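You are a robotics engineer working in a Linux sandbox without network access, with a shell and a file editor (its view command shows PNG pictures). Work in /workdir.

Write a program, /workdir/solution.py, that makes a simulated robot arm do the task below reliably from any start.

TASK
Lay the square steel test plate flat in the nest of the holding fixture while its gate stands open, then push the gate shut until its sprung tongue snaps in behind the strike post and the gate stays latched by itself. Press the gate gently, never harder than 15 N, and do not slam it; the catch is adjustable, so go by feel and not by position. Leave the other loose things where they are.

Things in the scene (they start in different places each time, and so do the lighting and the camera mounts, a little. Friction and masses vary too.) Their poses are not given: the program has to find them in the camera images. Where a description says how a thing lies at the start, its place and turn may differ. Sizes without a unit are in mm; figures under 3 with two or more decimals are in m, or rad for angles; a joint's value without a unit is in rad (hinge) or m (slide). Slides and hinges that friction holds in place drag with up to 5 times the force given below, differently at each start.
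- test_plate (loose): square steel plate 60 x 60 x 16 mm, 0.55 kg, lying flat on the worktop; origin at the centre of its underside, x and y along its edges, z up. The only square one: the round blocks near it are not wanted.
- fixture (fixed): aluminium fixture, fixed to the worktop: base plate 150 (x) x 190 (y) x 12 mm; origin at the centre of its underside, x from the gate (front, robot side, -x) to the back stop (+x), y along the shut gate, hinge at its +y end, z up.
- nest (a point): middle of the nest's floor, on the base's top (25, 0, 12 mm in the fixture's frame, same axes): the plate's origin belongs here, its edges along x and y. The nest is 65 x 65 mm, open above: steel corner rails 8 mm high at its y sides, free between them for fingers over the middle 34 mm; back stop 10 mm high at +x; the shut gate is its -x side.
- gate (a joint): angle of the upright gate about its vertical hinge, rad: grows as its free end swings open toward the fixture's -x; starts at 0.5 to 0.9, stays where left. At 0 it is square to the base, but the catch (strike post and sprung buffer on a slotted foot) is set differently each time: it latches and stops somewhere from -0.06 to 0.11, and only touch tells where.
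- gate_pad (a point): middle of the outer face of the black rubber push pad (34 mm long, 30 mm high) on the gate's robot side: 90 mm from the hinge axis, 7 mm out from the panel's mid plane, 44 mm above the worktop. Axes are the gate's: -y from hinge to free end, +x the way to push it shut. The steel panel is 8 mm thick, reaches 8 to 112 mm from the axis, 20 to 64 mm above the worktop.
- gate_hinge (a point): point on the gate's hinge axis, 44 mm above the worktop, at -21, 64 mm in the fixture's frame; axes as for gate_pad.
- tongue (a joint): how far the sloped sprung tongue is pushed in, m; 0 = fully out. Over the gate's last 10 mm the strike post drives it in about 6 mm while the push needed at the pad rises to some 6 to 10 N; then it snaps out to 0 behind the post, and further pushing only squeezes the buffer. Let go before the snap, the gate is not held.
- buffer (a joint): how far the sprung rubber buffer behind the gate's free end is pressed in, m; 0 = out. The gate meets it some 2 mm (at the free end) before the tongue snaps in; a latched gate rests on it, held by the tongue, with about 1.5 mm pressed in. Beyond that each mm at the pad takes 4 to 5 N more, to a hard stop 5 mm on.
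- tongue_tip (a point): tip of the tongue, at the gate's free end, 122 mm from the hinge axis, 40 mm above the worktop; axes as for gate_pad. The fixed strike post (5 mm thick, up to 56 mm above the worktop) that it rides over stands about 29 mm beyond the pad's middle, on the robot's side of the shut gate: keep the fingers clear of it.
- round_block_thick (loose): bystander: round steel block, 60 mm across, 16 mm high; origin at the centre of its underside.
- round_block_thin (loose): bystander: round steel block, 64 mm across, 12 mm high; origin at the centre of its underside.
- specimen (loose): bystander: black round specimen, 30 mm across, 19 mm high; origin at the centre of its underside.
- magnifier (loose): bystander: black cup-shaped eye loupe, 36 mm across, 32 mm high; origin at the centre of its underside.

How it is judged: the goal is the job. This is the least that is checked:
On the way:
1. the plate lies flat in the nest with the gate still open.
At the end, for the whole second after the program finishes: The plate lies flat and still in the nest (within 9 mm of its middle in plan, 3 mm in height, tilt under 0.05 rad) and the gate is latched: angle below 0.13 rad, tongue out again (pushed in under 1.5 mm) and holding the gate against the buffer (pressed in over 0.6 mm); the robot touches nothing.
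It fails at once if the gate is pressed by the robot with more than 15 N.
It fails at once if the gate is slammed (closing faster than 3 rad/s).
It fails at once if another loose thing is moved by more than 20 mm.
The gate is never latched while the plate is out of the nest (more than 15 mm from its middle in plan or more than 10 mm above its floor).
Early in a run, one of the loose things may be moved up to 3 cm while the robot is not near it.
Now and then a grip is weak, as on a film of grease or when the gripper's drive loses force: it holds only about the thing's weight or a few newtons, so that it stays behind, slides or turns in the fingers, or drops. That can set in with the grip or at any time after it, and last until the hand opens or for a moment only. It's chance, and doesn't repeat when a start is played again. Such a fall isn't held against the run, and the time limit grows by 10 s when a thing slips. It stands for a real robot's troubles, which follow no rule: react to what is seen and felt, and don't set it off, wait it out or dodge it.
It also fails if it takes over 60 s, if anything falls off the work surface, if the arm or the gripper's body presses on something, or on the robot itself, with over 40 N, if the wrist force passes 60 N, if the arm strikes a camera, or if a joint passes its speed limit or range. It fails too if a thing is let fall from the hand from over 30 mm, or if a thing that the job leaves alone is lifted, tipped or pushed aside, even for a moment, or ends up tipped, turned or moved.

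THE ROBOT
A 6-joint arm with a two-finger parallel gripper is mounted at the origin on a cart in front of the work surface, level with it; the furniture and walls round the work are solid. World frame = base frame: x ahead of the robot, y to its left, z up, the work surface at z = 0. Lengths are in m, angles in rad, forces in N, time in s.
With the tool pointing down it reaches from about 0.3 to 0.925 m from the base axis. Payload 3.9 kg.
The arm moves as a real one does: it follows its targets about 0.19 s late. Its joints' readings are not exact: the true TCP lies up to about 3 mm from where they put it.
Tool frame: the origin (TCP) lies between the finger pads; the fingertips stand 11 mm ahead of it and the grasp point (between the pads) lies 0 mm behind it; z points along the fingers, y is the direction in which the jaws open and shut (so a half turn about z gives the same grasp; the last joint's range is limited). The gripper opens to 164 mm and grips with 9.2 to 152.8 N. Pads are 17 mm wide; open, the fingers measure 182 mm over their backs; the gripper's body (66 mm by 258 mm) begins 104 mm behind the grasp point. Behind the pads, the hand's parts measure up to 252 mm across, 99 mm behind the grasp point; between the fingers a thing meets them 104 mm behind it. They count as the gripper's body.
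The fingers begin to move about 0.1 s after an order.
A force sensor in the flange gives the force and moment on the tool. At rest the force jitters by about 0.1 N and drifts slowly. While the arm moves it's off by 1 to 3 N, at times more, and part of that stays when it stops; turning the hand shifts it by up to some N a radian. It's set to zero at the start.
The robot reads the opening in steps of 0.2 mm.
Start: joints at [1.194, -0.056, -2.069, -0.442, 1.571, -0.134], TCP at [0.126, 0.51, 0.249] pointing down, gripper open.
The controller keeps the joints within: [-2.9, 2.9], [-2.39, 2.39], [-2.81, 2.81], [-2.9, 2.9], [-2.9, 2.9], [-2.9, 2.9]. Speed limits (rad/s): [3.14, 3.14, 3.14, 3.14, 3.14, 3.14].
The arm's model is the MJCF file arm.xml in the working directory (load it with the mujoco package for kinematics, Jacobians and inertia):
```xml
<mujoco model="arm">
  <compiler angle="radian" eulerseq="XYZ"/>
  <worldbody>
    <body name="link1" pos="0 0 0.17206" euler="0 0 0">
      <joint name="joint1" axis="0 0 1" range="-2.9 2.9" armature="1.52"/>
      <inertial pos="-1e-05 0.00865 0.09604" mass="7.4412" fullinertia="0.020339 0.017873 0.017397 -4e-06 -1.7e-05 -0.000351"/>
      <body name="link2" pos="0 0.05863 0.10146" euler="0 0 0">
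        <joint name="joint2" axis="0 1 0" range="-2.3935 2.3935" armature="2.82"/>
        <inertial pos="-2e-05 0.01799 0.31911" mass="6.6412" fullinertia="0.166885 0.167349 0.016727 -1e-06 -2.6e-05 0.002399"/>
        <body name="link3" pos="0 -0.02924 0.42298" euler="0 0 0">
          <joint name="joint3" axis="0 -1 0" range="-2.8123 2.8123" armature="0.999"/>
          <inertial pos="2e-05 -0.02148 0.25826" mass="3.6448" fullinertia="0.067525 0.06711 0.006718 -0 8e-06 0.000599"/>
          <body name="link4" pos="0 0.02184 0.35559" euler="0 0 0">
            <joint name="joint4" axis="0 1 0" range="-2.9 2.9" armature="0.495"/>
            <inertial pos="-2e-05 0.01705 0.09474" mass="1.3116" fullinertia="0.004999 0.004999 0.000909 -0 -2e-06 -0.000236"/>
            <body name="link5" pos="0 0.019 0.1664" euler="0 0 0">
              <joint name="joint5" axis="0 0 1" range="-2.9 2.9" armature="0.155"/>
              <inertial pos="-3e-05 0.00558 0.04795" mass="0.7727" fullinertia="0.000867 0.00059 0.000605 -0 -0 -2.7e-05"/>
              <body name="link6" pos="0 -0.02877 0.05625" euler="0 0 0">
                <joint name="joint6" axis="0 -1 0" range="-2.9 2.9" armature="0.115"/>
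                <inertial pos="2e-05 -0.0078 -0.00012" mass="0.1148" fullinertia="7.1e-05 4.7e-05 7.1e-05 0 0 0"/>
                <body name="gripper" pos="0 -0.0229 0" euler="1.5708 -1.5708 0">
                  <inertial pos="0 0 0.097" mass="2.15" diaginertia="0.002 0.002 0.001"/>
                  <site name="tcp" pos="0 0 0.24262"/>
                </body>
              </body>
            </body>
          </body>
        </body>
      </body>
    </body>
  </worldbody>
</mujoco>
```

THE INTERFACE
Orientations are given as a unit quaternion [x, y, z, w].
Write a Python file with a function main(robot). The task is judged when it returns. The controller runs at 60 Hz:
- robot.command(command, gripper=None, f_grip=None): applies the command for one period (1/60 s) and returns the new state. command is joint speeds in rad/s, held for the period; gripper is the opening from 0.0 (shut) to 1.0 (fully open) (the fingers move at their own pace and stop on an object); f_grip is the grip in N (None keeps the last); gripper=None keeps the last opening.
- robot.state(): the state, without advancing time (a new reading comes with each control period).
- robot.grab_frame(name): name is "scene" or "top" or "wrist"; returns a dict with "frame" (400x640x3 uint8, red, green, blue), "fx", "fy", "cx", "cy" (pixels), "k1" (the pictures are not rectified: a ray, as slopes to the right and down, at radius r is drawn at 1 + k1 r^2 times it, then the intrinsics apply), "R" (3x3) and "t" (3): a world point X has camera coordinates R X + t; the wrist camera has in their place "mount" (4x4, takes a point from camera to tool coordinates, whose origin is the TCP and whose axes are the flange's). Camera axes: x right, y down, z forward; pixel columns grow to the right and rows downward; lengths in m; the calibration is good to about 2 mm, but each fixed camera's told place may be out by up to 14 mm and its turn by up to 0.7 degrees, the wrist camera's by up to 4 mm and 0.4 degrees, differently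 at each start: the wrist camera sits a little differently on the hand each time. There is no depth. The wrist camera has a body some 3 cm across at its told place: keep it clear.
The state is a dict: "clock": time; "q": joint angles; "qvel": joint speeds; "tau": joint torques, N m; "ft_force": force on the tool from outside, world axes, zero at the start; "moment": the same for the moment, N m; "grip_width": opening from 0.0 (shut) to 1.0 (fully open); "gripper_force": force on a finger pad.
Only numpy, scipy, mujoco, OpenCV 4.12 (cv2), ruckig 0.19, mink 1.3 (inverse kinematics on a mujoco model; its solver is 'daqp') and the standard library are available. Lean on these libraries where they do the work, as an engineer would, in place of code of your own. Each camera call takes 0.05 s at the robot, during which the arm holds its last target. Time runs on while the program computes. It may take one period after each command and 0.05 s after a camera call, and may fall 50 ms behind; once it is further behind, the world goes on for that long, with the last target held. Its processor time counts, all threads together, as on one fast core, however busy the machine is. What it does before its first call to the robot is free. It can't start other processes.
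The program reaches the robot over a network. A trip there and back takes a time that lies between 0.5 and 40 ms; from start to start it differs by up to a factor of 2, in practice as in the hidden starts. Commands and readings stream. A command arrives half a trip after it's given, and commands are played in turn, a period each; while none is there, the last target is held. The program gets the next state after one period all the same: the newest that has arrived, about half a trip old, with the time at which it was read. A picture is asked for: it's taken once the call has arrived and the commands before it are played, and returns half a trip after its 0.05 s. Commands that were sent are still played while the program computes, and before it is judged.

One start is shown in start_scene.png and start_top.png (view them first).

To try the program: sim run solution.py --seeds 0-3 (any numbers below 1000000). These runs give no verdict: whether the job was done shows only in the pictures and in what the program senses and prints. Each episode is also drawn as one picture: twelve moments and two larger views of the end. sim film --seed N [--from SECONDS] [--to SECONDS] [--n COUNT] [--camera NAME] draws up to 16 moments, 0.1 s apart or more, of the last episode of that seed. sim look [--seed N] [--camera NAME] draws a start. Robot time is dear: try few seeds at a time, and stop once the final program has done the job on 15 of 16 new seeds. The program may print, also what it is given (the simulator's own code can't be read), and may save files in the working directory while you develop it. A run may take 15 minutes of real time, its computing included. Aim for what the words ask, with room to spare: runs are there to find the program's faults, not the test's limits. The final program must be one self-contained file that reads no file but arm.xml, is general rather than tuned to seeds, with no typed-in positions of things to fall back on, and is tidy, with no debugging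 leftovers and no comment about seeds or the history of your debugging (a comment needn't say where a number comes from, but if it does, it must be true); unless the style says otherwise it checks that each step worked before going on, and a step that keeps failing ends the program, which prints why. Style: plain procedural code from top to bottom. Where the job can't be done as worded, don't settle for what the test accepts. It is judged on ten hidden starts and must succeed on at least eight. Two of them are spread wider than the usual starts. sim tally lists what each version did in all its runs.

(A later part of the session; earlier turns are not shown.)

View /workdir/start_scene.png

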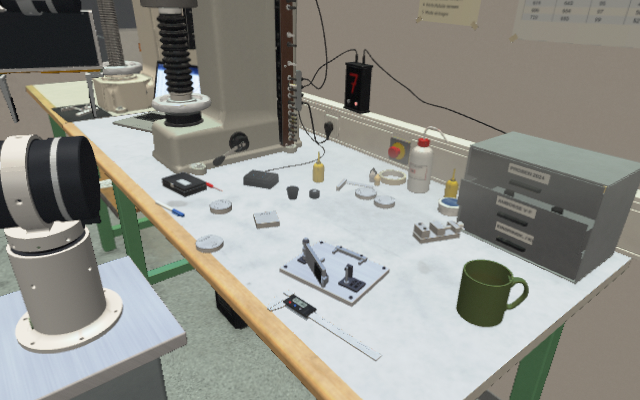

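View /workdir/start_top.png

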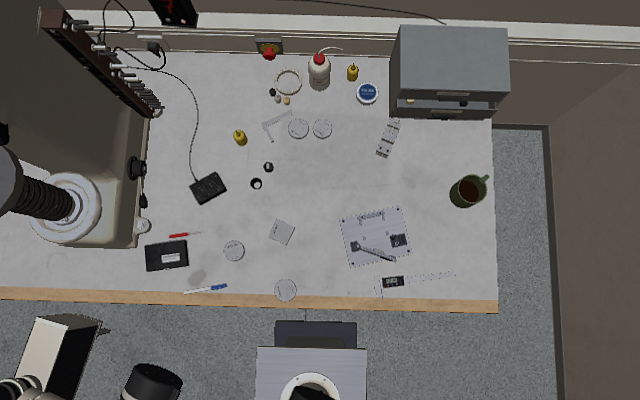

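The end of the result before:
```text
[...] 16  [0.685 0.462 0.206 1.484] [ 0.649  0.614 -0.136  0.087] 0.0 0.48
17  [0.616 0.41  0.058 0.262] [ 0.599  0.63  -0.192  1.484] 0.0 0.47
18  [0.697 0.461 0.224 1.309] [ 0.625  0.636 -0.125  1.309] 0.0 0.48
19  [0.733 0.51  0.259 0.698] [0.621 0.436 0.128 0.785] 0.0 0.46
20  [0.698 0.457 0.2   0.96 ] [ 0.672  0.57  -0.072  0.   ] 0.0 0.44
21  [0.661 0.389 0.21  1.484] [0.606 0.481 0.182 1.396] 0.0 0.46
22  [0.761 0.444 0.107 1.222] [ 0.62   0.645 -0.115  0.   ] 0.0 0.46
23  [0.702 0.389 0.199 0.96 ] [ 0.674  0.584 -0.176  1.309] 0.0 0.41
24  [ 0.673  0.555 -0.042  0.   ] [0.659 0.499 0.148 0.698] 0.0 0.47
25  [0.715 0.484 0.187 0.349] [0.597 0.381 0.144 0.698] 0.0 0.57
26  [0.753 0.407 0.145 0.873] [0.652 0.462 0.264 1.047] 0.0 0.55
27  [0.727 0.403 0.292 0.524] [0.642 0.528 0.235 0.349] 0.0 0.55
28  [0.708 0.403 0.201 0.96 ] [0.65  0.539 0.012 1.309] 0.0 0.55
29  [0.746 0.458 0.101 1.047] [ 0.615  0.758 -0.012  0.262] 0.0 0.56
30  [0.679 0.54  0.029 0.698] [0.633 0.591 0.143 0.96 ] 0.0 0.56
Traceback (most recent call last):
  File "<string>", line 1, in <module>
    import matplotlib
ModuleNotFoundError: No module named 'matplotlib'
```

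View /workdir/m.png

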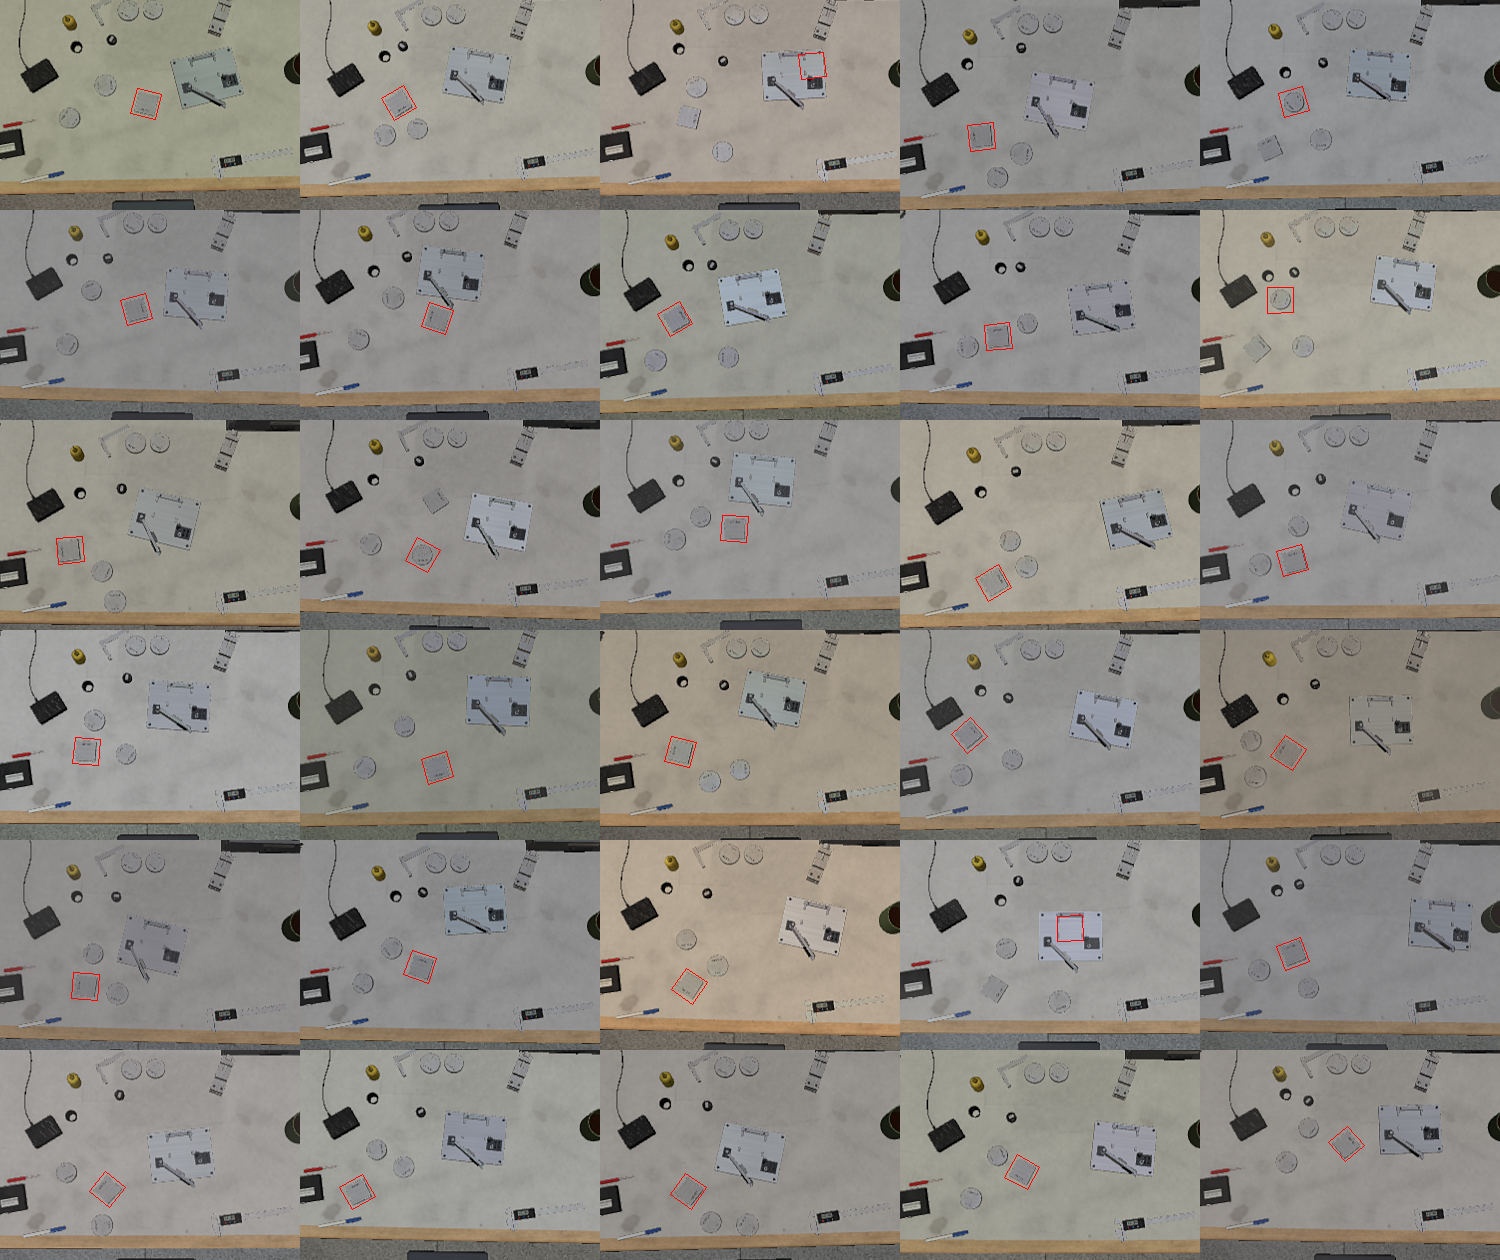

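```bash
cd /workdir; cat > solution.py <<'E'
"""Lay the square test plate in the fixture's nest, then latch the gate by feel.

A hand pose is (x, y, z, yaw) of the TCP with the tool pointing down. Frames
are 4x4 matrices. Units are m, rad, N and s.
"""
from types import SimpleNamespace

import cv2
import mink
import mujoco
import numpy as np
import ruckig
from scipy.optimize import least_squares
from scipy.signal import find_peaks
from scipy.spatial.transform import Rotation

# Robot
DT = 1 / 60
MAX_JOINT_SPEED = 2.6
FULL_OPENING = 0.164
FINGERTIP = 0.011           # ahead of the TCP
GRIP_FORCE = 60.0
GRASP_OPENING = 0.074
WRIST_ROWS = 238            # further down, the gripper's body may fill the picture

# Plate
HALF = 0.030
THICKNESS = 0.016

# Fixture, in its own frame
NEST = np.array([0.025, 0.0, 0.012])
NEST_HALF = 0.0325
HINGE = (-0.021, 0.064)
SCREWS = np.array([[65, 85, 12.5], [65, -85, 12.5], [-65, 85, 12.5], [-65, -85, 12.5],
                   [62.5, 28, 22.5], [62.5, -28, 22.5]]) / 1000
PUSH_RADIUS = 0.096

MODEL = mujoco.MjModel.from_xml_path("arm.xml")
KINEMATICS = mink.Configuration(MODEL)
TCP_TASK = mink.FrameTask("tcp", "site", position_cost=1.0, orientation_cost=0.5)
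POINT_DOWN = np.diag([1.0, -1.0, -1.0, 1.0])


class StepFailed(Exception):
    """A step could not be made to work; the message says why."""


# ---------------------------------------------------------------- geometry

def frame_at(x=0.0, y=0.0, z=0.0, yaw=0.0):
    c, s = np.cos(yaw), np.sin(yaw)
    return np.array([[c, -s, 0, x], [s, c, 0, y], [0, 0, 1, z], [0, 0, 0, 1]])


def pose_of(frame):
    return np.r_[frame[:3, 3], np.arctan2(frame[1, 0], frame[0, 0])]


def nudged(frame, change):
    """The frame shifted by change[:3] and turned by change[3:] in its own axes."""
    delta = frame_at(*change[:3])
    delta[:3, :3] = Rotation.from_rotvec(change[3:]).as_matrix()
    return frame @ delta


def to_world(frame, points):
    return np.asarray(points) @ frame[:3, :3].T + frame[:3, 3]


def to_local(frame, points):
    return (np.asarray(points) - frame[:3, 3]) @ frame[:3, :3]


def grid(frame, xs, ys):
    """World points in the frame's xy plane, rows along x and columns along y."""
    return (frame[:3, 3] + np.multiply.outer(xs, frame[:3, 0])[:, None]
            + np.multiply.outer(ys, frame[:3, 1])[None])


def span(half, step):
    count = round(half / step)
    return np.arange(-count, count + 1) * step


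def gate_frame(fixture, angle):
    return fixture @ frame_at(*HINGE, yaw=-angle)


def fixture_height(fixture, gate, points):
    """Height of the tallest part of the fixture under any of the points."""
    x, y, _ = to_local(fixture, points).reshape(-1, 3).T
    gx, gy, _ = to_local(gate_frame(fixture, gate), points).reshape(-1, 3).T
    parts = [
        (0.012, (abs(x) < 0.075) & (abs(y) < 0.095)),                       # base
        (0.018, (abs(x + 0.018) < 0.016) & (abs(y - 0.068) < 0.012)),       # hinge foot
        (0.020, (abs(abs(x - NEST[0]) - 0.025) < 0.008) & (abs(abs(y) - 0.0355) < 0.003)),  # rails
        (0.022, (abs(x - 0.0625) < 0.005) & (abs(y) < 0.041)),              # back stop
        (0.056, (abs(x + 0.026) < 0.024) & (abs(y + 0.050) < 0.011)),       # buffer and post
        (0.024, (abs(x + 0.026) < 0.026) & (abs(y + 0.063) < 0.024)),       # catch foot
        (0.064, (abs(gx - 0.003) < 0.011) & (abs(gy + 0.062) < 0.062)),     # gate
        (0.074, np.hypot(gx, gy) < 0.010),                                  # hinge post
    ]
    return max([height for height, under in parts if under.any()], default=0.0)


# ---------------------------------------------------------------- motion

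def tool_frame(q):
    KINEMATICS.update(np.asarray(q))
    return KINEMATICS.get_transform_frame_to_world("tcp", "site").as_matrix()


def hand_pose(arm):
    return pose_of(tool_frame(arm.state["q"]))


def opening(arm):
    return arm.state["grip_width"] * FULL_OPENING


def force(arm, samples=2):
    return np.mean(arm.forces[-samples:], axis=0)


def step(arm, pose):
    """Command one control period toward a nearby hand pose."""
    TCP_TASK.set_target(mink.SE3.from_matrix(frame_at(*pose) @ POINT_DOWN))
    KINEMATICS.update(arm.q)
    speeds = mink.solve_ik(KINEMATICS, [TCP_TASK], DT, "daqp", damping=1e-6)
    speeds /= max(1.0, abs(speeds).max() / MAX_JOINT_SPEED)
    arm.q = arm.q + speeds * DT
    arm.target = np.array(pose, float)
    arm.state = arm.robot.command(speeds, arm.jaws / FULL_OPENING, GRIP_FORCE)
    arm.forces.append(arm.state["ft_force"])


def hold(arm, seconds):
    for _ in range(round(seconds / DT)):
        step(arm, arm.target)


def settle(arm):
    """Wait until the arm has caught up with its target."""
    hold(arm, 0.25)
    for _ in range(40):
        if np.abs(arm.state["qvel"]).max() < 0.008:
            break
        step(arm, arm.target)


def move(arm, pose, speed=0.4, until=None):
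    """Move in a straight line. Brake and return True as soon as until() holds."""
    planner, now, then = ruckig.Ruckig(4, DT), ruckig.InputParameter(4), ruckig.OutputParameter(4)
    now.current_position = list(arm.target)
    now.target_position = list(arm.target + np.round(pose - arm.target, 6))
    now.max_velocity = [speed] * 3 + [1.7]
    now.max_acceleration = [1.2] * 3 + [6.0]
    now.max_jerk = [10.0] * 3 + [40.0]
    now.synchronization = ruckig.Synchronization.Phase
    stopped, result = False, ruckig.Result.Working
    while result == ruckig.Result.Working:
        result = planner.update(now, then)
        then.pass_to_input(now)
        step(arm, then.new_position)
        if until and not stopped and until():
            stopped = True
            now.control_interface = ruckig.ControlInterface.Velocity
    return stopped


def at_height(pose, z):
    return np.array([pose[0], pose[1], z, pose[3]])


def feel_toward(arm, pose, speed, limit):
    """Creep toward a pose from rest. On contact, stay where it was felt and return True."""
    start, zero = arm.target, force(arm, 5)
    lead = start - hand_pose(arm)
    way = pose - start
    length = np.linalg.norm(way[:3])
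    for t in np.arange(DT, length / speed + 0.25, DT):
        step(arm, start + way * min(1.0, t * speed / length))
        if (zero - force(arm)) @ way[:3] / length > limit:
            step(arm, hand_pose(arm) + lead)
            return True
    return False


def set_jaws(arm, width):
    """Order an opening and wait until the fingers have stopped."""
    arm.jaws = width
    hold(arm, 0.2)
    for _ in range(30):
        before = opening(arm)
        hold(arm, 0.1)
        if abs(opening(arm) - before) < 0.0003:
            break


# ---------------------------------------------------------------- pictures

def take_view(arm, name):
    """A picture as log intensities, with the camera's frame in the world."""
    view = SimpleNamespace(**arm.robot.grab_frame(name))
    view.image = np.log(view.frame.astype(np.float32) + 10)
    if name == "wrist":
        if arm.mount is None:
            arm.mount = np.array(view.mount)
        view.image = view.image[:WRIST_ROWS]
        view.tool = tool_frame(arm.robot.state()["q"])
        view.camera = view.tool @ arm.mount
    else:
        view.camera = np.linalg.inv(np.vstack([np.c_[view.R, view.t], [0, 0, 0, 1]]))
    return view


def look_from(arm, spot, height, yaw):
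    """Take a wrist picture with the camera above the spot and the TCP at the height."""
    if arm.target[2] < 0.095:
        move(arm, at_height(arm.target, 0.1))
    offset = (frame_at(yaw=yaw) @ POINT_DOWN @ arm.mount)[:2, 3]
    move(arm, np.r_[spot[:2] - offset, height, yaw])
    settle(arm)
    return take_view(arm, "wrist")


def project(view, points):
    local = to_local(view.camera, points)
    u, v = local[..., 0] / local[..., 2], local[..., 1] / local[..., 2]
    stretch = 1 + view.k1 * (u * u + v * v)
    return np.stack([view.fx * u * stretch + view.cx, view.fy * v * stretch + view.cy], axis=-1)


def in_sight(view, points):
    pixels = project(view, points)
    return bool((pixels >= 0).all() and (pixels + 1 <= view.image.shape[1::-1]).all())


def sample(view, points):
    """The picture resampled at a grid of world points."""
    return cv2.remap(view.image, project(view, points).astype(np.float32), None,
                     cv2.INTER_LINEAR, borderMode=cv2.BORDER_REPLICATE)


def turned(plan, yaw):
    """A square plan picture as it looks in axes turned by yaw about its middle."""
    middle = (len(plan) - 1) / 2
    matrix = cv2.getRotationMatrix2D((middle, middle), -np.degrees(yaw), 1)
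    return cv2.warpAffine(plan, matrix, plan.shape[:2], borderMode=cv2.BORDER_REPLICATE)


def colour_slope(plan, along_x):
    """Size of the change of colour per cell along the plan's x or y."""
    slope = cv2.Sobel(plan, -1, int(not along_x), int(along_x), scale=1 / 8)
    return np.sqrt(np.einsum("ijk,ijk->ij", slope, slope))


# ---------------------------------------------------------------- finding the fixture

def spot_fixture(view, guess, reach, turn):
    """Rough frame of the fixture near a guess, from its two dark feet and its screws."""
    cell = 0.0025
    x, y = np.meshgrid(span(0.0725, cell), span(0.0925, cell), indexing="ij")
    feet = np.ones(x.shape, np.float32)
    feet[(abs(x + 0.027) < 0.017) & (abs(y + 0.063) < 0.023)] = 0
    feet[(abs(x + 0.018) < 0.015) & (abs(y - 0.068) < 0.011)] = 0
    dots = np.float32(sum(np.exp(-((x - sx) ** 2 + (y - sy) ** 2) / (2 * 0.003 ** 2))
                          for sx, sy, _ in SCREWS))
    axis = span(reach + 0.12, cell)
    plan = sample(view, grid(guess @ frame_at(z=0.014), axis, axis)).mean(axis=2)
    specks = np.minimum(cv2.morphologyEx(plan, cv2.MORPH_BLACKHAT, np.ones((5, 5))), 0.4)
    matches = []
    for yaw in span(turn, 0.04):
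        score = (cv2.matchTemplate(turned(plan, yaw), feet, cv2.TM_CCOEFF_NORMED)
                 * cv2.matchTemplate(turned(specks, yaw), dots, cv2.TM_CCORR))
        _, best, _, (col, row) = cv2.minMaxLoc(score)
        matches.append((best, axis[row] + x.max(), axis[col] + y.max(), 0.0, yaw))
    return guess @ frame_at(*max(matches)[1:])


def find_screws(view, fixture):
    """(screw, pixel) for each screw head clearly seen near its expected place."""
    cell = 0.00025
    patch, axis = span(0.0055, cell), span(0.018, cell)
    radius = np.hypot(*np.meshgrid(patch, patch))
    found = []
    for screw in SCREWS:
        size = 0.004 if screw[2] < 0.02 else 0.0028
        head = np.float32(np.tanh((radius - size) / 0.0008) + 0.5 * np.tanh((radius - size / 2) / 0.0008))
        points = grid(fixture @ frame_at(*screw), axis, axis)
        plan = sample(view, points).mean(axis=2)
        _, match, _, (col, row) = cv2.minMaxLoc(cv2.matchTemplate(plan, head, cv2.TM_CCOEFF_NORMED))
        window = np.s_[row:row + len(patch), col:col + len(patch)]
        if match > 0.7 and np.ptp(plan[window]) > 0.2 and in_sight(view, points[window]):
            found.append((screw, project(view, points[window].mean(axis=(0, 1)))))
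    return found


def survey_fixture(arm, fixture):
    """Fit the fixture's frame and the wrist camera's mount to views with the hand turned.

    Returns the frame and the views, or None if the screws do not fit.
    """
    views, sightings = [], []
    for turn, height in [(1.3, 0.22), (-0.7, 0.19), (0.0, 0.11)]:
        views.append(look_from(arm, fixture[:3, 3], height, pose_of(fixture)[3] + turn))
        fixture = spot_fixture(views[-1], fixture, 0.04, 0.12)
        sightings += [(views[-1], *seen) for seen in find_screws(views[-1], fixture)]
    if len(sightings) < 11:
        return None
    spread = np.array([0.02, 0.02, 0.002, 0.003, 0.003, 0.1] + [0.003] * 3 + [0.006] * 3)

    def misfit(unknowns):
        change = unknowns * spread
        frame, mount = nudged(fixture, change[:6]), nudged(arm.mount, change[6:])
        for view in views:
            view.camera = view.tool @ mount
        errors = [project(view, to_world(frame, screw)) - pixel for view, screw, pixel in sightings]
        return np.r_[np.ravel(errors), 0.2 * unknowns]

    fit = least_squares(misfit, np.zeros(12), loss="soft_l1", f_scale=0.5)
    error = np.abs(misfit(fit.x)[:-12]).mean()
    print(f"fixture: {len(sightings)} screw sightings fit to {error:.2f} px")
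    if error > 0.7:
        return None
    change = fit.x * spread
    arm.mount = nudged(arm.mount, change[6:])
    return frame_at(*pose_of(nudged(fixture, change[:6]))), views


def measure_gate(views, fixture):
    """The gate angle that lays the long edges of the panel on edges in the pictures."""
    angles = np.arange(-0.15, 1.2, 0.005)
    along = np.linspace(-0.105, -0.02, 30)
    scores = np.zeros(len(angles))
    for i, angle in enumerate(angles):
        top = gate_frame(fixture, angle) @ frame_at(z=0.064)
        for view in views:
            lines = sample(view, grid(top, np.array([-0.005, -0.0028, 0.0028, 0.005]), along))
            steps = np.median([lines[1] - lines[0], lines[2] - lines[3]], axis=1)
            unevenness = np.abs(lines[1] - lines[2]).mean()
            scores[i] += np.sqrt(np.abs(steps).mean(axis=1)).sum() + steps.mean() - 2 * unevenness
    return angles[scores.argmax()]


# ---------------------------------------------------------------- finding the plate

def spot_squares(view, centre, reach, cell):
    """Frames of the plate-sized pale squares around a point on the top face's level, best first."""
    axis = span(reach + 0.045, cell)
    plan = sample(view, grid(frame_at(*centre), axis, axis))
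    n = round(HALF / cell)
    grey = plan.mean(axis=2)
    darkness = np.maximum(cv2.blur(abs(grey - np.median(grey)), (3 * n // 2,) * 2) - 0.3, 0)
    matches = []
    for yaw in np.arange(18) * np.pi / 36:
        aligned = turned(plan, yaw)
        gx, gy = colour_slope(aligned, True), colour_slope(aligned, False)
        facing = (gx - gy) / (gx + gy + 0.02)
        ends = cv2.dilate(cv2.blur(facing, (n - 1, 1)), np.ones((3, 1)))
        sides = cv2.dilate(cv2.blur(-facing, (1, n - 1)), np.ones((1, 3)))
        shifts = [(a * n, b * n // 2) for a in (-1, 1) for b in (-1, 1)]
        half_edges = np.array([np.roll(ends, shift, (0, 1)) for shift in shifts]
                              + [np.roll(sides, shift, (1, 0)) for shift in shifts])
        score = (half_edges.mean(axis=0) + half_edges.min(axis=0)) / 2 - turned(darkness, yaw)
        score[np.hypot(*np.meshgrid(axis, axis)) > reach] = -1
        for _ in range(3):
            _, best, _, (col, row) = cv2.minMaxLoc(score)
            cv2.circle(score, (col, row), n, -1, cv2.FILLED)
            matches.append((best, frame_at(*centre, yaw) @ frame_at(axis[row], axis[col])))
    squares = []
    for _, square in sorted(matches, key=lambda match: -match[0]):
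        if all(np.linalg.norm(square[:2, 3] - other[:2, 3]) > HALF for other in squares):
            squares.append(square)
    return squares


def find_edges(view, top):
    """(side, pixel) of points on the rim of the plate's top face, sought from the inside out."""
    across = HALF + span(0.0045, 0.00025)
    found = []
    for side in range(4):
        for middle in (-0.021, -0.007, 0.007, 0.021):
            points = grid(top @ frame_at(yaw=side * np.pi / 2), across, middle + span(0.005, 0.0005))
            if not in_sight(view, points):
                continue
            profile = sample(view, points).mean(axis=1)
            contrast = np.linalg.norm(profile[4:] - profile[:-4], axis=1)
            peaks, _ = find_peaks(contrast, height=np.clip(0.5 * contrast.max(), 0.02, 0.07), distance=3)
            if len(peaks):
                found.append((side, project(view, points[peaks[0] + 2].mean(axis=0))))
    return found


def fit_plate(views, top, spread):
    """Fit the frame of the plate's top face to its edges.

    spread tells how far each of the six pose values may be out. Returns the
    frame and the number of edge points (of 16 a view) that agree with it.
    """
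    corners = HALF * np.array([[1, -1, 0], [1, 1, 0], [-1, 1, 0], [-1, -1, 0], [1, -1, 0]])

    def misfit(unknowns, edges):
        outline = to_world(nudged(top, unknowns * spread), corners)
        errors = []
        for view, found in zip(views, edges):
            pixels = project(view, outline)
            normals = np.diff(pixels, axis=0)[:, ::-1] * [1, -1]
            normals /= np.linalg.norm(normals, axis=1, keepdims=True)
            errors += [(pixel - pixels[side]) @ normals[side] for side, pixel in found]
        return np.r_[errors, 0.3 * unknowns]

    unknowns = np.zeros(6)
    for _ in range(3):
        edges = [find_edges(view, nudged(top, unknowns * spread)) for view in views]
        fit = least_squares(misfit, unknowns, args=(edges,), loss="soft_l1", f_scale=0.4, ftol=1e-4)
        unknowns = fit.x
    return nudged(top, unknowns * spread), int((abs(fit.fun[:-6]) < 0.9).sum())


LEVEL = np.array([0.01, 0.01, 0.008, 0.03, 0.03, 0.2])
ANY_TILT = np.array([0.01, 0.01, 0.02, 0.2, 0.2, 0.2])
GRIPPED = np.array([0.01, 0.002, 0.004, 0.003, 0.03, 0.01])


def plate_in_view(view, centre, reach):
    """Frame of the top face of the plate if it is seen near the point, else None."""
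    for square in spot_squares(view, centre, reach, 0.0015)[:3]:
        top, agreeing = fit_plate([view], square, LEVEL)
        if agreeing >= 13:
            return top
    return None


def locate_plate(arm, spot, yaw):
    """The plate's top face from two wrist views near the spot, and the last view; or None."""
    aside = to_world(frame_at(yaw=yaw), [0.012, 0.05, 0])
    first = look_from(arm, spot - aside, 0.17, yaw)
    top = plate_in_view(first, spot, 0.12)
    if top is None:
        return None
    second = look_from(arm, top[:3, 3] + aside, 0.1, yaw)
    top, agreeing = fit_plate([first, second], top, ANY_TILT)
    return (top, second) if agreeing >= 25 else None


def find_plate(arm, spots, yaw):
    for spot in spots:
        found = locate_plate(arm, spot, yaw)
        if found:
            return found
    raise StepFailed("the square plate was not found")


# ---------------------------------------------------------------- moving the plate

def room_beside(view, side):
    """Free distance seen beyond the plate's edge along the frame's x, up to 30 mm."""
    out = np.arange(0.006, 0.03, 0.001)
    plan = sample(view, grid(side, HALF + out, span(0.014, 0.001)))
    edges = np.hypot(colour_slope(plan, True), colour_slope(plan, False)) > 0.03
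    blocked = edges.sum(axis=1) >= 4
    return out[blocked.argmax()] if blocked.any() else 0.03


def choose_grasp(view, top, fixture, gate):
    """The hand pose with the deepest hold, room for both fingers and little turning."""
    x, y, z, plate_yaw = pose_of(top @ frame_at(z=-THICKNESS / 2))
    *_, worktop, nest_yaw = pose_of(fixture)
    options = []
    for quarter in (0, np.pi / 2):
        turn = (plate_yaw + quarter - nest_yaw + np.pi / 2) % np.pi - np.pi / 2
        sides = [frame_at(x, y, z + THICKNESS / 2, nest_yaw + turn + a) for a in (-np.pi / 2, np.pi / 2)]
        fingers = [grid(side, np.arange(0.031, 0.0495, 0.002), span(0.011, 0.002)) for side in sides]
        tips = worktop + fixture_height(fixture, gate, fingers) + 0.0035
        if z - worktop > 0.014:
            tips = max(tips, z - 0.005)
        depth = z + THICKNESS / 2 - tips
        room = min(room_beside(view, side) for side in sides)
        merit = 5 * min(depth, 0.01) + min(room, 0.024) - 0.002 * abs(turn)
        options.append((merit, x, y, tips + FINGERTIP, nest_yaw + turn))
    return np.array(max(options)[1:])


def holds_plate(arm):
    return abs(opening(arm) - 2 * HALF) < 0.004


def grasp_plate(arm, grasp):
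    """Go down around the plate and close the fingers. True if they stop on it."""
    arm.jaws = GRASP_OPENING
    move(arm, at_height(grasp, arm.target[2]))
    move(arm, at_height(grasp, grasp[2] + 0.02))
    settle(arm)
    if feel_toward(arm, grasp, 0.025, 6.0):
        move(arm, at_height(arm.target, arm.target[2] + 0.002))
    set_jaws(arm, 0.045)
    return holds_plate(arm)


def plan_carry(start, goal, fixture, gate):
    """Hand poses that take the plate over the nest, low, and round the fixture's tall parts."""
    yaw = goal[3]
    entry = np.r_[to_world(fixture, [NEST[0] + 0.008, 0.13, 0]), yaw]
    corner = np.r_[to_world(fixture, [to_local(fixture, start[:3])[0], 0.135, 0]), start[3]]
    footprint = span(0.036, 0.004), span(0.044, 0.004)
    plans = []
    for route in ([start, goal], [start, entry, goal], [start, corner, entry, goal]):
        swept = [grid(frame_at(*pose), *footprint)
                 for a, b in zip(route, route[1:]) for pose in np.linspace(a, b, 15)]
        height = max(fixture_height(fixture, gate, swept), 0.032) + 0.03
        plans.append([at_height(pose, height) for pose in route])
    return min(plans, key=lambda plan: plan[0][2])


def plate_in_hand(arm, expected):
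    """Frame of the held plate's top face relative to the hand, or None if it is not made out."""
    view = take_view(arm, "wrist")
    hand = view.tool @ POINT_DOWN
    fits = [fit_plate([view], hand @ frame_at(slid) @ expected, GRIPPED) for slid in (0, -0.007, 0.007)]
    top, agreeing = max(fits, key=lambda fit: fit[1])
    return np.linalg.inv(hand) @ top if agreeing >= 5 else None


def lay_in_nest(arm, top, fixture, gate):
    """Carry the gripped plate to the nest and set it down. False if it is lost on the way."""
    def lost():
        return not holds_plate(arm)

    held = frame_at(z=top[2, 3] - hand_pose(arm)[2])
    over_nest = fixture @ frame_at(*NEST) @ frame_at(-0.001)
    for pose in plan_carry(arm.target, pose_of(over_nest), fixture, gate):
        if move(arm, pose, 0.25, until=lost):
            return False
    settle(arm)
    seen = plate_in_hand(arm, held)
    ahead = 0.0 if seen is None else to_world(seen, [0, 0, -THICKNESS / 2])[0]
    down = pose_of(over_nest @ frame_at(-ahead, 0, THICKNESS - held[2, 3]))
    if move(arm, at_height(down, down[2] + 0.015), 0.06, until=lost):
        return False
    settle(arm)
    if lost() or not feel_toward(arm, at_height(down, down[2] - 0.008), 0.01, 4.0) or lost():
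        return False

    # Against the back stop, the plate is out of the closing gate's way.
    move(arm, at_height(arm.target, arm.target[2] + 0.001))
    settle(arm)
    feel_toward(arm, pose_of(frame_at(*arm.target) @ frame_at(0.005)), 0.006, 3.0)
    move(arm, pose_of(frame_at(*arm.target) @ frame_at(-0.0005, 0, -0.0007)))
    return True


def is_seated(top, fixture):
    """True if the plate lies between the rails, on the nest's floor."""
    underside = to_local(fixture, grid(top @ frame_at(z=-THICKNESS), [-HALF, HALF], [-HALF, HALF])) - NEST
    x, y, z = underside.reshape(-1, 3).T
    return (x.max() < NEST_HALF + 0.0015 and x.min() > -NEST_HALF - 0.001
            and abs(y).max() < NEST_HALF + 0.001 and z.mean() < 0.003 and np.ptp(z) < 0.006)


# ---------------------------------------------------------------- the gate

def pushing_pose(fixture, angle, gap=0.0):
    """Hand pose with the outer corner of the shut fingers a gap short of the pad."""
    contact = to_world(gate_frame(fixture, angle), [-0.007 - gap, -PUSH_RADIUS, 0.038 + FINGERTIP])
    return pose_of(frame_at(*contact, pose_of(fixture)[3] + 0.12) @ frame_at(-0.0085, 0.008))


def latch_gate(arm, fixture, gate):
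    arm.jaws = 0.0
    start = pushing_pose(fixture, gate, 0.014)
    move(arm, at_height(start, arm.target[2]))
    set_jaws(arm, 0.0)
    move(arm, start)
    settle(arm)
    hold(arm, 0.2)
    zero = force(arm, 8)
    feel_toward(arm, pushing_pose(fixture, gate), 0.02, 6.0)
    angle = gate
    while angle > -0.12:
        push = np.linalg.norm(force(arm) - zero)
        if push > 11.5:
            break
        angle -= np.interp(angle, [0.22, 0.3], [0.004, 0.025]) * DT / PUSH_RADIUS
        step(arm, pushing_pose(fixture, angle))
    for _ in range(130):
        angle += 0.004 * DT / PUSH_RADIUS
        step(arm, pushing_pose(fixture, angle))


# ---------------------------------------------------------------- the job

def do_job(arm):
    overview = take_view(arm, "top")
    take_view(arm, "wrist")
    fixture = spot_fixture(overview, frame_at(0.58), 0.33, 0.8)
    squares = spot_squares(overview, (0.5, 0.05, THICKNESS), 0.38, 0.0025)
    spots = [square[:3, 3] for square in squares if 0.27 < square[0, 3] < 0.72][:5]

    arm.jaws = GRASP_OPENING
    surveyed = survey_fixture(arm, fixture) or survey_fixture(arm, fixture)
    if not surveyed:
        raise StepFailed("the fixture was not found")
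    fixture, views = surveyed
    yaw = pose_of(fixture)[3]
    gate = measure_gate(views, fixture)

    top, view = find_plate(arm, spots, yaw)
    for _ in range(5):
        grasp = choose_grasp(view, top, fixture, gate)
        if not grasp_plate(arm, grasp):
            print("the fingers did not close on the plate")
        elif not lay_in_nest(arm, top, fixture, gate):
            print("the plate slipped from the fingers")
        set_jaws(arm, GRASP_OPENING)
        top, view = find_plate(arm, [np.r_[arm.target[:2], 0.024], top[:3, 3]], yaw)
        if is_seated(top, fixture):
            break
    else:
        raise StepFailed("the plate could not be laid flat in the nest")
    latch_gate(arm, fixture, gate)
    measure_gate([look_from(arm, to_world(fixture, [-0.02, -0.05, 0]), 0.1, yaw)], fixture)


def main(robot):
    cv2.setNumThreads(1)
    state = robot.state()
    arm = SimpleNamespace(robot=robot, state=state, q=np.array(state["q"]), mount=None,
                          target=pose_of(tool_frame(state["q"])), jaws=FULL_OPENING,
                          forces=[state["ft_force"]])
    try:
        do_job(arm)
    except StepFailed as why:
        print(f"gave up: {why}")
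E
cat > wrap_tail.py <<'E'

import pickle as _pk
np.set_printoptions(precision=4,suppress=True,linewidth=200)
_L={'steps':[],'views':[],'calls':[]};_A=[None]
def _show(r):
    if isinstance(r,np.ndarray) and r.shape==(4,4): return '%s tilt %.3f'%(pose_of(r),np.arccos(min(1,r[2,2])))
    if isinstance(r,(tuple,list)): return '('+', '.join(_show(x) for x in r[:4])+')'
    if isinstance(r,SimpleNamespace): return 'v'
    if isinstance(r,float): return '%.4f'%r
    return str(r)
def _wrap(n,show=True):
    f=globals().get(n)
    if f is None: return
    def g(*a,**k):
        t0=_A[0].state['clock'] if _A[0] else 0
        r=f(*a,**k)
        if n=='step': _A[0]=a[0];_L['steps'].append((a[0].target,a[0].state));return r
        t=_A[0].state['clock'] if _A[0] else 0
        if n=='take_view': r.time=t;_L['views'].append(r);return r
        _L['calls'].append((n,t0,t,r if n!='locate_plate' else r and r[0]))
        if show: print('  %.1f %s %s'%(t,n,_show(r)),_A[0].target if n=='feel_toward' else _show(np.linalg.inv(a[1])@a[0]) if n=='is_seated' else '')
        return r
    globals()[n]=g
for _n in 'step take_view survey_fixture measure_gate fit_plate choose_grasp plate_in_hand feel_toward is_seated push_to_snap'.split(): _wrap(_n)
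for _n in 'latch_gate room_beside grasp_plate lay_in_nest locate_plate plan_carry'.split(): _wrap(_n,False)
_main=main
def main(robot):
    try: _main(robot)
    finally:
        for v in _L['views']: v.image=None
        _L['mount']=_A[0].mount
        n='d/r_%06d.pkl'%(int(abs(_L['views'][0].t[1])*1e7)%1000000);print(n);_pk.dump(_L,open(n,'wb'))
E
cat solution.py wrap_tail.py > dbg.py; sim run dbg.py --seeds 5-7
```

```text
seed 5: stopped at 60.00 s: out of time (60.0 s, 0.99 s of it while the program computed)
  peaks (forces smoothed over 0.04 s; joint_speed as a share of its limit): {'wrist_N': 8.93, 'joint_speed': 0.59}
  printed:
    fixture: 17 screw sightings fit to 0.18 px
      6.5 survey_fixture ([ 0.6301 -0.081  -0.0007 -0.1134] tilt 0.000, (v, v, v)) 
      6.5 measure_gate 0.5150 
      8.3 fit_plate ([0.3834 0.2644 0.0207 0.4091] tilt 0.055, 16) 
      9.6 fit_plate ([0.3829 0.2647 0.0168 0.4063] tilt 0.072, 30) 
      9.6 choose_grasp [0.3833 0.2652 0.0138 0.4063] 
      12.6 feel_toward False [0.3833 0.2652 0.0138 0.4063]
      16.4 fit_plate ([ 0.654  -0.0832  0.0947 -0.1105] tilt 0.004, 7) 
      16.4 fit_plate ([ 0.646  -0.0821  0.0931 -0.0965] tilt 0.003, 3) 
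      16.4 fit_plate ([ 0.665  -0.0835  0.09   -0.1131] tilt 0.033, 6) 
      16.4 plate_in_hand [-0.0006  0.0002  0.0001  0.0025] tilt 0.006 
      19.6 feel_toward True [ 0.6548 -0.0838  0.0248 -0.1134]
      20.8 feel_toward True [ 0.6581 -0.0843  0.0263 -0.1137]
      23.2 fit_plate ([ 0.6578 -0.0842  0.0227  1.4535] tilt 0.021, 16) 
      24.4 fit_plate ([ 0.6569 -0.0847  0.0272  1.4546] tilt 0.107, 28) 
      24.4 is_seated False [ 0.027  -0.0007  0.0279  1.568 ] tilt 0.107
      24.4 choose_grasp [ 0.6578 -0.0848  0.0258 -0.1162] 
      27.1 feel_toward False [ 0.6578 -0.0848  0.0258 -0.1162]
      28.6 fit_plate ([ 0.6537 -0.0838  0.0856 -0.1112] tilt 0.005, 6) 
      28.6 fit_plate ([ 0.6458 -0.0827  0.083  -0.0993] tilt 0.003, 3) 
      28.6 fit_plate ([ 0.664  -0.0842  0.0813 -0.1138] tilt 0.034, 6) 
      28.6 plate_in_hand [-0.0008  0.0002 -0.0007  0.0026] tilt 0.005 
      31.7 feel_toward True [ 0.655  -0.0839  0.0255 -0.1135]
      32.9 feel_toward True [ 0.6583 -0.0843  0.027  -0.1136]
      35.3 fit_plate ([ 0.6578 -0.0844  0.0245  1.4649] tilt 0.032, 16) 
      36.5 fit_plate ([ 0.657  -0.0847  0.0272  1.4592] tilt 0.119, 28) 
      36.5 is_seated False [ 0.0271 -0.0006  0.0279  1.5726] tilt 0.119
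      36.5 choose_grasp [ 0.6579 -0.0847  0.0258 -0.1116] 
      39.3 feel_toward False [ 0.6579 -0.0847  0.0258 -0.1116]
      40.8 fit_plate ([ 0.6538 -0.084   0.0867 -0.1119] tilt 0.006, 8) 
      40.8 fit_plate ([ 0.6408 -0.0825  0.087  -0.1158] tilt 0.000, 4) 
      40.8 fit_plate ([ 0.6642 -0.0848  0.0838 -0.114 ] tilt 0.035, 5) 
      40.8 plate_in_hand [-0.0006 -0.0002  0.0004  0.0013] tilt 0.005 
      44.0 feel_toward True [ 0.6547 -0.0836  0.0255 -0.1131]
      45.3 feel_toward True [ 0.6584 -0.0841  0.0271 -0.1131]
      47.6 fit_plate ([ 0.6573 -0.0839  0.0223  1.4569] tilt 0.035, 16) 
      48.9 fit_plate ([ 0.6573 -0.0845  0.0264  1.4575] tilt 0.112, 31) 
      48.9 is_seated False [ 0.0274 -0.0004  0.0271  1.5709] tilt 0.112
      48.9 choose_grasp [ 0.6565 -0.0842  0.0258 -0.1133] 
      51.5 feel_toward False [ 0.6565 -0.0842  0.0258 -0.1133]
      53.0 fit_plate ([ 0.6554 -0.084   0.0874 -0.1108] tilt 0.009, 8) 
      53.0 fit_plate ([ 0.6427 -0.0828  0.0873 -0.1129] tilt 0.002, 4) 
      53.0 fit_plate ([ 0.6642 -0.0848  0.0831 -0.099 ] tilt 0.034, 5) 
      53.0 plate_in_hand [ 0.0007 -0.0001  0.0009  0.0026] tilt 0.007 
      56.3 feel_toward True [ 0.6533 -0.0837  0.0255 -0.1134]
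      57.5 feel_toward True [ 0.6569 -0.0843  0.0271 -0.1131]
      59.9 fit_plate ([ 0.657  -0.0846  0.0263  1.4518] tilt 0.012, 16) 
    d/r_756201.pkl
seed 6: ran (41.08 s, 0.73 s of it while the program computed)
  peaks (forces smoothed over 0.04 s; joint_speed as a share of its limit): {'wrist_N': 17.87, 'joint_speed': 0.59}
  printed:
    fixture: 18 screw sightings fit to 0.19 px
      6.7 survey_fixture ([ 0.588  -0.1361  0.0007 -0.064 ] tilt 0.000, (v, v, v)) 
      6.7 measure_gate 0.7700 
      8.2 fit_plate ([0.5583 0.0447 0.013  0.268 ] tilt 0.015, 16) 
      9.4 fit_plate ([0.5583 0.0436 0.0173 0.2691] tilt 0.047, 28) 
      9.4 choose_grasp [0.558  0.0437 0.0152 0.2691] 
      12.2 feel_toward False [0.558  0.0437 0.0152 0.2691]
      15.1 fit_plate ([ 0.6122 -0.1371  0.085  -0.0635] tilt 0.002, 6) 
      15.1 fit_plate ([ 0.6055 -0.1367  0.0829 -0.0635] tilt 0.003, 2) 
      15.1 fit_plate ([ 0.623  -0.1384  0.085  -0.0573] tilt 0.035, 4) 
      15.1 plate_in_hand [-0.0003  0.0003 -0.0015  0.0001] tilt 0.003 
      18.2 feel_toward True [ 0.6122 -0.1376  0.0267 -0.064 ]
      19.5 feel_toward True [ 0.6156 -0.1378  0.0282 -0.0643]
      21.8 fit_plate ([ 0.6151 -0.138   0.0277  1.5041] tilt 0.047, 16) 
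      23.1 fit_plate ([ 0.6152 -0.1384  0.0275  1.5058] tilt 0.020, 31) 
      23.1 is_seated True [ 0.0274 -0.0005  0.0268  1.5697] tilt 0.020
      26.2 feel_toward False [ 0.4864 -0.1227  0.0497  0.056 ]
      39.6 measure_gate -0.0600 
    d/r_595057.pkl
seed 7: ran (34.59 s, 1.09 s of it while the program computed)
  peaks (forces smoothed over 0.04 s; joint_speed as a share of its limit): {'wrist_N': 30.83, 'joint_speed': 0.59}
  printed:
    fixture: 18 screw sightings fit to 0.18 px
      6.4 survey_fixture ([ 0.647  -0.0169  0.     -0.1372] tilt 0.000, (v, v, v)) 
      6.4 measure_gate 0.8150 
      7.8 fit_plate ([0.4971 0.0172 0.0207 1.2421] tilt 0.078, 16) 
      9.1 fit_plate ([0.4973 0.0172 0.0184 1.2403] tilt 0.031, 32) 
      9.1 choose_grasp [ 0.4973  0.0174  0.0145 -0.3305] 
      11.9 feel_toward False [ 0.4973  0.0174  0.0145 -0.3305]
      16.1 fit_plate ([ 0.6705 -0.0197  0.086  -0.1367] tilt 0.002, 6) 
      16.1 fit_plate ([ 0.6645 -0.019   0.0842 -0.1368] tilt 0.003, 2) 
      16.1 fit_plate ([ 0.6814 -0.0211  0.0829 -0.1343] tilt 0.034, 7) 
      16.1 plate_in_hand [ 0.0101  0.0001 -0.0037  0.0025] tilt 0.036 
      18.9 feel_toward True [ 0.6611 -0.0189  0.0279 -0.1372]
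      20.4 feel_toward False [ 0.666  -0.0196  0.0289 -0.1372]
      22.7 fit_plate ([ 0.6662 -0.02    0.0264  1.4273] tilt 0.003, 15) 
      23.9 fit_plate ([ 0.666  -0.0203  0.0272  1.434 ] tilt 0.039, 31) 
      23.9 is_seated False [ 0.0192 -0.0007  0.0271  1.5712] tilt 0.039
      23.9 choose_grasp [ 0.6662 -0.02    0.0345 -0.1367] 
      26.6 feel_toward False [ 0.6662 -0.02    0.0345 -0.1367]
    the fingers did not close on the plate
      29.5 fit_plate ([ 0.666  -0.0218  0.0301  1.4325] tilt 0.011, 12) 
      29.5 fit_plate ([ 0.6599 -0.0822  0.0474  1.431 ] tilt 0.336, 13) 
      30.7 fit_plate ([ 0.6602 -0.0848  0.0227  1.3335] tilt 0.382, 15) 
      31.9 fit_plate ([ 0.6665 -0.0218  0.0305  1.4278] tilt 0.003, 12) 
      31.9 fit_plate ([ 0.6597 -0.0822  0.0492  1.4223] tilt 0.353, 13) 
      33.1 fit_plate ([ 0.6604 -0.0839  0.0286  1.41  ] tilt 0.369, 12) 
    gave up: the square plate was not found
    d/r_619410.pkl
seed 5 drawn, picture: /workdir/pics/film_6_5.png
seed 6 drawn, picture: /workdir/pics/film_6_6.png
seed 7 drawn, picture: /workdir/pics/film_6_7.png
3 run
```

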